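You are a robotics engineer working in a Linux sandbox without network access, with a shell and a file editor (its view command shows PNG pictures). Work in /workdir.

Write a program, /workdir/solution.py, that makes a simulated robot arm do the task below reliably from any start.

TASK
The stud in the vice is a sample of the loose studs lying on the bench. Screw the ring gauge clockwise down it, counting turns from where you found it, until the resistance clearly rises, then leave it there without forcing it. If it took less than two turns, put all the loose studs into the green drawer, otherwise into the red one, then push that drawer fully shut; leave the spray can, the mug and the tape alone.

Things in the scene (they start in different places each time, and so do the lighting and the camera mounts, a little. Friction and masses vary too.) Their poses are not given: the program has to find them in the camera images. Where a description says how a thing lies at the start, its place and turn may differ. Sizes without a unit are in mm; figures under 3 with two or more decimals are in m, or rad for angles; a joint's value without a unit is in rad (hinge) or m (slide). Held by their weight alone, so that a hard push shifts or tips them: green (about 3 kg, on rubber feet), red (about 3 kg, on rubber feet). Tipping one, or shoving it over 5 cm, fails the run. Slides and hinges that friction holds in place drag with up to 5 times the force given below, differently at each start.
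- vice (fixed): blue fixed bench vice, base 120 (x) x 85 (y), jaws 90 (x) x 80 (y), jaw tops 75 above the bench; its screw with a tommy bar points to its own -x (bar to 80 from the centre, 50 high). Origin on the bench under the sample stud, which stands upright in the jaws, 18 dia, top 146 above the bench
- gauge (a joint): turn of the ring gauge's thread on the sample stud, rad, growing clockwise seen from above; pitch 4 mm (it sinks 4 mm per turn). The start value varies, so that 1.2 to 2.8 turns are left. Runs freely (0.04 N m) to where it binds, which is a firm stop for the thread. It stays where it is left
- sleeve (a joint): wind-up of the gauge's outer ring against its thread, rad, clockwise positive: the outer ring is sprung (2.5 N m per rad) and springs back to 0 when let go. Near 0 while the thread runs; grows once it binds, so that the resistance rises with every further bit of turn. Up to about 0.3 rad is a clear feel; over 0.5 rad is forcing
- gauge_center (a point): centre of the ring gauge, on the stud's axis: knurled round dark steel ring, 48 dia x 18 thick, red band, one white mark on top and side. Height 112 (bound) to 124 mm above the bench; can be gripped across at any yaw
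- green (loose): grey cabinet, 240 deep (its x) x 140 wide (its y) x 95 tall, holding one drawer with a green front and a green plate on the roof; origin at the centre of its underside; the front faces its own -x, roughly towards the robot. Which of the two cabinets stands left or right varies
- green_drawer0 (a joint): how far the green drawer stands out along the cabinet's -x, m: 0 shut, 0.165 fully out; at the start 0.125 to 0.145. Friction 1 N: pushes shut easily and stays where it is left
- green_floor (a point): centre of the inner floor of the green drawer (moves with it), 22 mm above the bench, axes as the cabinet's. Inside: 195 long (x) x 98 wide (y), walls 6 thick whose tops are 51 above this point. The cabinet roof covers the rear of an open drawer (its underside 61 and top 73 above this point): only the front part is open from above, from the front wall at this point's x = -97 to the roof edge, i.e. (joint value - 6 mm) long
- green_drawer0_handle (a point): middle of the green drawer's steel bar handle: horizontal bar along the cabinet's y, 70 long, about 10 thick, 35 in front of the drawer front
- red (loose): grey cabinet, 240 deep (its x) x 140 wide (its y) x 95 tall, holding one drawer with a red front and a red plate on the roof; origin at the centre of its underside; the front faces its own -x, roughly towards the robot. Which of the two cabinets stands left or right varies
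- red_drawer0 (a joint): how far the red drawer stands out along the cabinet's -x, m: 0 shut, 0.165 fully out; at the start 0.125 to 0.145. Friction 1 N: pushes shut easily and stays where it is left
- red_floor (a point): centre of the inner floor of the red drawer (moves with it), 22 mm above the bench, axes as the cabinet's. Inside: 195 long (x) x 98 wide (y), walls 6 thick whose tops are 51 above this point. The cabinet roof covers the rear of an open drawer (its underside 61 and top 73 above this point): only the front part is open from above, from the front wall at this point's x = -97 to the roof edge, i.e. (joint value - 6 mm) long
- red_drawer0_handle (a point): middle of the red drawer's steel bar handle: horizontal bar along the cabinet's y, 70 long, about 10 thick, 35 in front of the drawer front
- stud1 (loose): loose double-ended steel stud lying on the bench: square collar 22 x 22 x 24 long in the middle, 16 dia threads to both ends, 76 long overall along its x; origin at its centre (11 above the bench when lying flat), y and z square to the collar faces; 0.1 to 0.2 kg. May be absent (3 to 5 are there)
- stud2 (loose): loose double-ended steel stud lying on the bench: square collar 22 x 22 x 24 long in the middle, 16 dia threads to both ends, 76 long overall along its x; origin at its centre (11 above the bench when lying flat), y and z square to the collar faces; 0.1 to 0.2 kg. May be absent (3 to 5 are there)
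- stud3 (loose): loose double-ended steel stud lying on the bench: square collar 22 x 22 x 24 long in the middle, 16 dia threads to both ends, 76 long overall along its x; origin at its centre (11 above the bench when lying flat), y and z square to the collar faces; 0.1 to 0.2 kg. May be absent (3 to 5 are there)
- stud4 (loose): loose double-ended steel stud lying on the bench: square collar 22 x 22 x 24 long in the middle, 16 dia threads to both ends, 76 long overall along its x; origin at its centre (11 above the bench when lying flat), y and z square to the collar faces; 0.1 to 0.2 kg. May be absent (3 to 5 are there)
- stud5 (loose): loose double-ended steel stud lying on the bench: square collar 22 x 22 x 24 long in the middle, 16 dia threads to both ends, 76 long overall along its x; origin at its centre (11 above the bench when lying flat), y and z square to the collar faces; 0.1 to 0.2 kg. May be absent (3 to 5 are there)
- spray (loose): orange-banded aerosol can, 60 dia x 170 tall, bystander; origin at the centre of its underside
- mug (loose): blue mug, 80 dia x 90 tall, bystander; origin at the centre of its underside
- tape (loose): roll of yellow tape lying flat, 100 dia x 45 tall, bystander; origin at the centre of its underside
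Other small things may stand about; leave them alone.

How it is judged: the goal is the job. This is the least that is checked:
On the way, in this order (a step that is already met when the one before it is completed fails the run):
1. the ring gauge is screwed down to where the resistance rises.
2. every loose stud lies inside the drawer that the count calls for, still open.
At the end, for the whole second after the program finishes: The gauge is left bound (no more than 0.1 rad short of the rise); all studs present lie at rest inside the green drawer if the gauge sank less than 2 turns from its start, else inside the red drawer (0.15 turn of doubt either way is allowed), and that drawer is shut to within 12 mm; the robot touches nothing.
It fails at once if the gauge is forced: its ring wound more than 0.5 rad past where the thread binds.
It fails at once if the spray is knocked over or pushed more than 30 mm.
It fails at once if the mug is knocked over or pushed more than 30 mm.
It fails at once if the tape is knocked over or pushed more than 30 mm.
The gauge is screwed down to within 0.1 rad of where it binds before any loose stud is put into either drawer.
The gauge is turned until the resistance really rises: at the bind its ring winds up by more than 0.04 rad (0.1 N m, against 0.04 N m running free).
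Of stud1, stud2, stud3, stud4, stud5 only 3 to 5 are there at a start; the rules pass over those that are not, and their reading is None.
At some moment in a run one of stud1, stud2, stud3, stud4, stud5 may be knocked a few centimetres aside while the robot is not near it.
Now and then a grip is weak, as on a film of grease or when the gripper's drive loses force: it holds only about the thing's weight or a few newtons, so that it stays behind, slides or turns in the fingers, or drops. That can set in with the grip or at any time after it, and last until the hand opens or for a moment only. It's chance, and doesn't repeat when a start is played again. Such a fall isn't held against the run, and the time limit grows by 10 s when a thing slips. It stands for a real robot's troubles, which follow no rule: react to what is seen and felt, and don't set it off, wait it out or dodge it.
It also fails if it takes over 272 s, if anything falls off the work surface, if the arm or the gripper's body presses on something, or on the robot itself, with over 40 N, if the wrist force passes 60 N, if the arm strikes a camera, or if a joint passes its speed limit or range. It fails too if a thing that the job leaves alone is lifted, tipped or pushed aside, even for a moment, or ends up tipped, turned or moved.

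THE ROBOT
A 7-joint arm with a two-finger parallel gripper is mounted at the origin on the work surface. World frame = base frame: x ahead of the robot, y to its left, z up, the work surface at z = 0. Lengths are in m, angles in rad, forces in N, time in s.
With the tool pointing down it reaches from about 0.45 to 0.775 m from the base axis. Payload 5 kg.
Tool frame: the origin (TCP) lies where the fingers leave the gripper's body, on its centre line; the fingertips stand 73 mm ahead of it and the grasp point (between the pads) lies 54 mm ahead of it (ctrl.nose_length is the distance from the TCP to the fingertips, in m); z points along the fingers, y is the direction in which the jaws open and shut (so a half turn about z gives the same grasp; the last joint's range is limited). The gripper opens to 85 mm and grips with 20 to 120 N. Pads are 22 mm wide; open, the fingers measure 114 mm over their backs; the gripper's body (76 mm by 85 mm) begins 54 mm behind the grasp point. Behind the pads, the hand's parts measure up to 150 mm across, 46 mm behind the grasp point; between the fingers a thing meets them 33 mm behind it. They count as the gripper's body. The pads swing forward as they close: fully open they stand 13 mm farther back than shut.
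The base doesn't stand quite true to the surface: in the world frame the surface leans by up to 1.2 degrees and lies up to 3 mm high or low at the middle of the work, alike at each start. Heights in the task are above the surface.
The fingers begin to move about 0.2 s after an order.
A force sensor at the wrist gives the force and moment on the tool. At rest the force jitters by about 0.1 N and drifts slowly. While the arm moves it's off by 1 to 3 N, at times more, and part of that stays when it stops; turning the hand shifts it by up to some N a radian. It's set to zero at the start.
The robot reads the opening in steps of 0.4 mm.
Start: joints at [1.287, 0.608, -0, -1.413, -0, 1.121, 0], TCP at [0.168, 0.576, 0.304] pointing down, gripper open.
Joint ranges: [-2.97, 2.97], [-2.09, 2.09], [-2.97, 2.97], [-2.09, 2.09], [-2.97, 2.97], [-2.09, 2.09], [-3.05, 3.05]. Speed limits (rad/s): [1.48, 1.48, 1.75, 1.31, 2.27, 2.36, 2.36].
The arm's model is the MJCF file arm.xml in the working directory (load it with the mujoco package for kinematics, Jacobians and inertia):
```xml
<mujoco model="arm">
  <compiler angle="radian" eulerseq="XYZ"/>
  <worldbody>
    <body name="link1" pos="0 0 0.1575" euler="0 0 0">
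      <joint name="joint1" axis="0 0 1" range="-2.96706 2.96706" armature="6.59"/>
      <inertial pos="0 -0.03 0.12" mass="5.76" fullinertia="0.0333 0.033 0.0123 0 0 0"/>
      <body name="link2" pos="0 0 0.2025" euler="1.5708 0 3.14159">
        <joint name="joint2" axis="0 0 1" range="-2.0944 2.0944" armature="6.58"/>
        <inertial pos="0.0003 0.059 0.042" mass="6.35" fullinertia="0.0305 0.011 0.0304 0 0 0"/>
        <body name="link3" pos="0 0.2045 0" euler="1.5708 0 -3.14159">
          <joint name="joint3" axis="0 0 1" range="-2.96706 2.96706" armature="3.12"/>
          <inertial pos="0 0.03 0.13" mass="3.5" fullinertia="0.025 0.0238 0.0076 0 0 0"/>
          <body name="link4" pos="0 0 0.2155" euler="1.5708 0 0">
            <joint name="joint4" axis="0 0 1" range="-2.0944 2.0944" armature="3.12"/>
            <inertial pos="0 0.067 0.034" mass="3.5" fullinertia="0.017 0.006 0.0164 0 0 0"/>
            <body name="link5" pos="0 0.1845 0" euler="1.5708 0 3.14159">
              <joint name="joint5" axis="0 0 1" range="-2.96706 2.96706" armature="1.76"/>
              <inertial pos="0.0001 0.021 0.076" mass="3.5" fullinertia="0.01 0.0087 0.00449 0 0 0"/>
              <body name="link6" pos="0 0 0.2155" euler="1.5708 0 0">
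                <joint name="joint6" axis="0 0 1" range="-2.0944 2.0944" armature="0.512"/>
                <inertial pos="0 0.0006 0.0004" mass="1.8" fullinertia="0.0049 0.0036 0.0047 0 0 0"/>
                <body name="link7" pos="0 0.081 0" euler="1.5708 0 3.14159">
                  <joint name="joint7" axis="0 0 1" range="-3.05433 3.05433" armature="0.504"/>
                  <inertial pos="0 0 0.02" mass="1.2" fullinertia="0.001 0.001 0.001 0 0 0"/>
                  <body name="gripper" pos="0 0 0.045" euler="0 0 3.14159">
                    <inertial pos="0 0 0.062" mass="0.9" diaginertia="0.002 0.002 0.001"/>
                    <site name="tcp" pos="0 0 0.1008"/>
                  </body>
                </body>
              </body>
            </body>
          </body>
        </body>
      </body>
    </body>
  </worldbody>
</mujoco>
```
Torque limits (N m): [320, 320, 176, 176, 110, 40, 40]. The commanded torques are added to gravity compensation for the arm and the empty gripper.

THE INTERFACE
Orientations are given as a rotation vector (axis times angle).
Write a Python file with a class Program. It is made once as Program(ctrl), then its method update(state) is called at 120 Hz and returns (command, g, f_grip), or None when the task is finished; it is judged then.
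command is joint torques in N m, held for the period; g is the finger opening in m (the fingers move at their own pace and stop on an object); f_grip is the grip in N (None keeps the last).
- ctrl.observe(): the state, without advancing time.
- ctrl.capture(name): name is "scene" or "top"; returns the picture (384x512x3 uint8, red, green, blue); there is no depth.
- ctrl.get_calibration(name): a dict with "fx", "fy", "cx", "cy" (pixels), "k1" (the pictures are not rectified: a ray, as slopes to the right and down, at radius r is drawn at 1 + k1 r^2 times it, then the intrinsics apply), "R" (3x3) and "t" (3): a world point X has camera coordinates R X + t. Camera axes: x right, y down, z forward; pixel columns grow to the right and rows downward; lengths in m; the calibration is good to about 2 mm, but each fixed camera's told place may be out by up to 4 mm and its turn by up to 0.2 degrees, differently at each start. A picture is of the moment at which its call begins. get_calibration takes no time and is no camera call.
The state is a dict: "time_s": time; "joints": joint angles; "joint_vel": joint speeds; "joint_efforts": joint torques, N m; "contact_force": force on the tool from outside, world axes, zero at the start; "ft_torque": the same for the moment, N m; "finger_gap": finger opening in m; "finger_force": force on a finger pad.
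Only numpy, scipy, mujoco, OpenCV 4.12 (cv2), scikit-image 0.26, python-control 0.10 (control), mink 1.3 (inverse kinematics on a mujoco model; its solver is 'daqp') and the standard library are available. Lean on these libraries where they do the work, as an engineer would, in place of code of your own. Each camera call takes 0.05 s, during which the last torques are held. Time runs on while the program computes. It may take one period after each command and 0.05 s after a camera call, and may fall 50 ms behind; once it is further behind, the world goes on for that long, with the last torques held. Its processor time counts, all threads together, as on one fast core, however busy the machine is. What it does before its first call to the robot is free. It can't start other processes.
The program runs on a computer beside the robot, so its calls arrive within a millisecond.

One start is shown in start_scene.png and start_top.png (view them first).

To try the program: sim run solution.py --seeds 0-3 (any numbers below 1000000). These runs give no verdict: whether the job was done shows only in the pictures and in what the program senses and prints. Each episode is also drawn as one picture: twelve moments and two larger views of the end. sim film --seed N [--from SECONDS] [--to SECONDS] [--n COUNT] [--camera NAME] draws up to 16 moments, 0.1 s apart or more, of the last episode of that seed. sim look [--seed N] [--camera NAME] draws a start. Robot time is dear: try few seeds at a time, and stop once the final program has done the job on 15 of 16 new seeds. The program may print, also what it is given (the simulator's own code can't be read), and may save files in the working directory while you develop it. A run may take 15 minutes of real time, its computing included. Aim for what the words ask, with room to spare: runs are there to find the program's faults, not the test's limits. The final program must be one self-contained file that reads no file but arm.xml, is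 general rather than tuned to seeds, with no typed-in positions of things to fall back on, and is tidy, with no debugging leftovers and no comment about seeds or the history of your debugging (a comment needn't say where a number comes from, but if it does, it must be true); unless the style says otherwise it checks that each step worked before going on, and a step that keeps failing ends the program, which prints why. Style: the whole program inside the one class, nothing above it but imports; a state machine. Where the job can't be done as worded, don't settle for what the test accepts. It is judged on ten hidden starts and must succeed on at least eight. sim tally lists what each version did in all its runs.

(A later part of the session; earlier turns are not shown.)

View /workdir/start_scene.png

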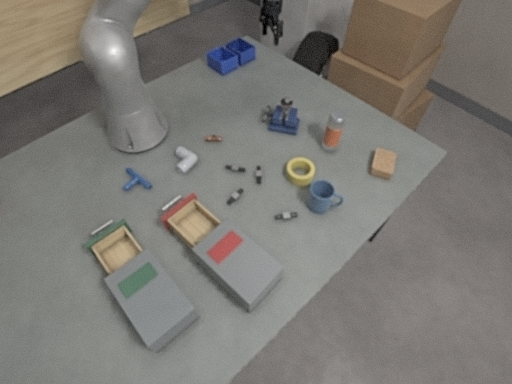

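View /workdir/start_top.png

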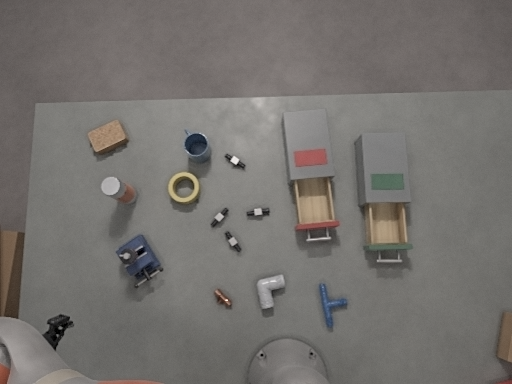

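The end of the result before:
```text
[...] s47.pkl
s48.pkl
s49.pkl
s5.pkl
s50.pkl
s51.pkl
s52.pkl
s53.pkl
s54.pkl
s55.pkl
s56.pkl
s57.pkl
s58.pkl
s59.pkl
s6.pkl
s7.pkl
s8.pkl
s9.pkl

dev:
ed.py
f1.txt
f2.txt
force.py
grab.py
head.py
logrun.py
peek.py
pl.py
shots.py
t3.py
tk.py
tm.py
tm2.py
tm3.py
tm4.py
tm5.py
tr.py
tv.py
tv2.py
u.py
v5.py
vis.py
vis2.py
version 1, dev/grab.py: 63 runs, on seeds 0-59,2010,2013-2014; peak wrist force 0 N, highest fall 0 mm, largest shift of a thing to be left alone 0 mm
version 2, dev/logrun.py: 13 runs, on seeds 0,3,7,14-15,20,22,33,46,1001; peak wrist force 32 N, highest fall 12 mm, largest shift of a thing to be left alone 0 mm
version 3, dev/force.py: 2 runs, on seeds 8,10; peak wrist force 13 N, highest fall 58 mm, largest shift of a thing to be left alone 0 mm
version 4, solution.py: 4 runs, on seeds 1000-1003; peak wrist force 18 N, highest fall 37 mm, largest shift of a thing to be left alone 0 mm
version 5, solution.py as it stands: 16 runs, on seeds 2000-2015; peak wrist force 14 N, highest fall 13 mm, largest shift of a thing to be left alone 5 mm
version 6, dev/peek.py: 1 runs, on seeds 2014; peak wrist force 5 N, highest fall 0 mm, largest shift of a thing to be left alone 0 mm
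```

```bash
cd /workdir && sed -n '266,310p;824,853p' solution.py; echo ---; cmp solution.py dev/v5.py && echo same-as-tested; python -m py_compile solution.py && echo compiles
python - <<'E'
import ast,re
s=open('solution.py').read();t=ast.parse(s)
print('top level:',[type(n).__name__ for n in t.body])
c=t.body[-1]
print('unused methods:',[f.name for f in c.body if isinstance(f,ast.FunctionDef) and len(re.findall(r'\b'+f.name+r'\b',s))<2])
print('longest line',max(map(len,s.splitlines())))
E
grep -nEi 'seed|dbg|debug|open\(|pickle|imwrite|todo' solution.py; sim tally solution.py
```

```text
    def drag_clear(self):
        """Draw a hemmed-in stud along the bench by its thread, so that its collar can be reached."""
        yield from self.move(self.pose + np.r_[self.plan["drag"], 0, 0], speed=0.02, guard=self.pressed(6))
        yield from self.set_gap(self.plan["gap"])
        yield from self.move(self.backed_off(self.pose, 0.04))
        self.failed("reaching a collar", "a stud had to be drawn clear first", 5)
        return "inspect"

    def place(self):
        """Carry the stud to the drawer and lower it as far as the hand fits in."""
        for self.slot in self.slots():
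            pose = yield from self.think(self.plan_release, self.slot)
            above = np.r_[pose[:2], self.bench_z(pose[:2]) + self.ROOF + 0.01, pose[3:]]
            if not self.dropped():
                yield from self.travel(above, via=self.detour(self.pose[:2], pose[:2]), guard=self.dropped)
            hit = yield from self.lower(pose)
            if self.dropped():
                return self.note_drop()
            bottom = (self.tip + self.axes @ self.held)[2] - self.COLLAR / 2 - self.bench_z(pose[:2])
            if not hit or bottom < self.FLOOR + 0.032:
                yield from self.set_gap(self.RELEASE_GAP)
                fall = max(bottom - self.pile_height(self.slot), 0)
                self.say(f"let go of a stud about {fall * 1000:.0f} mm above its place")
                self.outcome = "released"
                clear = self.backed_off(self.pose, 0.02)
                yield from self.move(clear, np.r_[clear[:2], above[2:]], speed=0.08, ramp=0.2)
                return "inspect"
            yield from self.move(above)
            if bottom > self.WALL_TOP - 0.006:
                break
        self.failed("placing", "the stud meets something too high up in the drawer", 4)
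        return "put_back"

    def put_back(self):
        """Lay the stud down where it was taken from, to grip it afresh."""
        pose = self.plan["pose"]
        above = self.backed_off(pose, 0.06)
        yield from self.travel(above, via=self.detour(self.pose[:2], pose[:2]), guard=self.dropped)
        yield from self.lower(pose)
        if self.dropped():
            return self.note_drop()
        yield from self.set_gap(self.plan["gap"])
        yield from self.move(above)
        return "inspect"

            if inside.sum() < 400:
                continue
            xy = self.grid[box][inside & (tint[box] > 0.4 * np.percentile(tint[box][inside], 70))]
            spread, axes = np.linalg.eigh(np.cov(xy.T))
            misfit = np.abs(np.sqrt(12 * spread) - (0.05, 0.10)).max()
            if misfit < least_misfit:
                best, least_misfit = (xy.mean(0), axes[:, 0]), misfit
        return best

    @staticmethod
    def outline(x0, x1, half_y, height, spacing=0.005):
        """Points on a level rectangle's edges, as rows of x, y, height and the normal's x, y."""
        along = np.arange(x0 + 0.004, x1 - 0.003, spacing)
        across = np.arange(0.004 - half_y, half_y - 0.003, spacing)
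        return np.array([(x, y, height, 0, 1) for x in along for y in (-half_y, half_y)]
                        + [(x, y, height, 1, 0) for x in (x0, x1) for y in across])

    @staticmethod
    def circle(radius, height, count):
        a = np.arange(count) * 2 * np.pi / count
        return np.c_[radius * np.cos(a), radius * np.sin(a), np.full(count, height),
                     np.cos(a), np.sin(a)]

    def edge_strength(self, edges, pose):
        """Mean colour step across the model edges when they stand at pose (x, y, yaw)."""
        turn = self.rot2(pose[2]).T
        xy, step = edges[:, :2] @ turn + pose[:2], 0.002 * edges[:, 3:] @ turn
        a, b = self.sample(np.stack([xy + step, xy - step]), edges[:, 2])
        return np.sqrt(np.linalg.norm(a - b, axis=1) + 0.02).mean()

---
same-as-tested
compiles
top level: ['Import', 'Import', 'Import', 'Import', 'ImportFrom', 'ImportFrom', 'ImportFrom', 'ClassDef']
unused methods: ['__init__']
longest line 110
version 1, dev/grab.py: 63 runs, on seeds 0-59,2010,2013-2014; peak wrist force 0 N, highest fall 0 mm, largest shift of a thing to be left alone 0 mm
version 2, dev/logrun.py: 13 runs, on seeds 0,3,7,14-15,20,22,33,46,1001; peak wrist force 32 N, highest fall 12 mm, largest shift of a thing to be left alone 0 mm
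version 3, dev/force.py: 2 runs, on seeds 8,10; peak wrist force 13 N, highest fall 58 mm, largest shift of a thing to be left alone 0 mm
version 4, solution.py: 4 runs, on seeds 1000-1003; peak wrist force 18 N, highest fall 37 mm, largest shift of a thing to be left alone 0 mm
version 5, solution.py as it stands: 16 runs, on seeds 2000-2015; peak wrist force 14 N, highest fall 13 mm, largest shift of a thing to be left alone 5 mm
version 6, dev/peek.py: 1 runs, on seeds 2014; peak wrist force 5 N, highest fall 0 mm, largest shift of a thing to be left alone 0 mm
```

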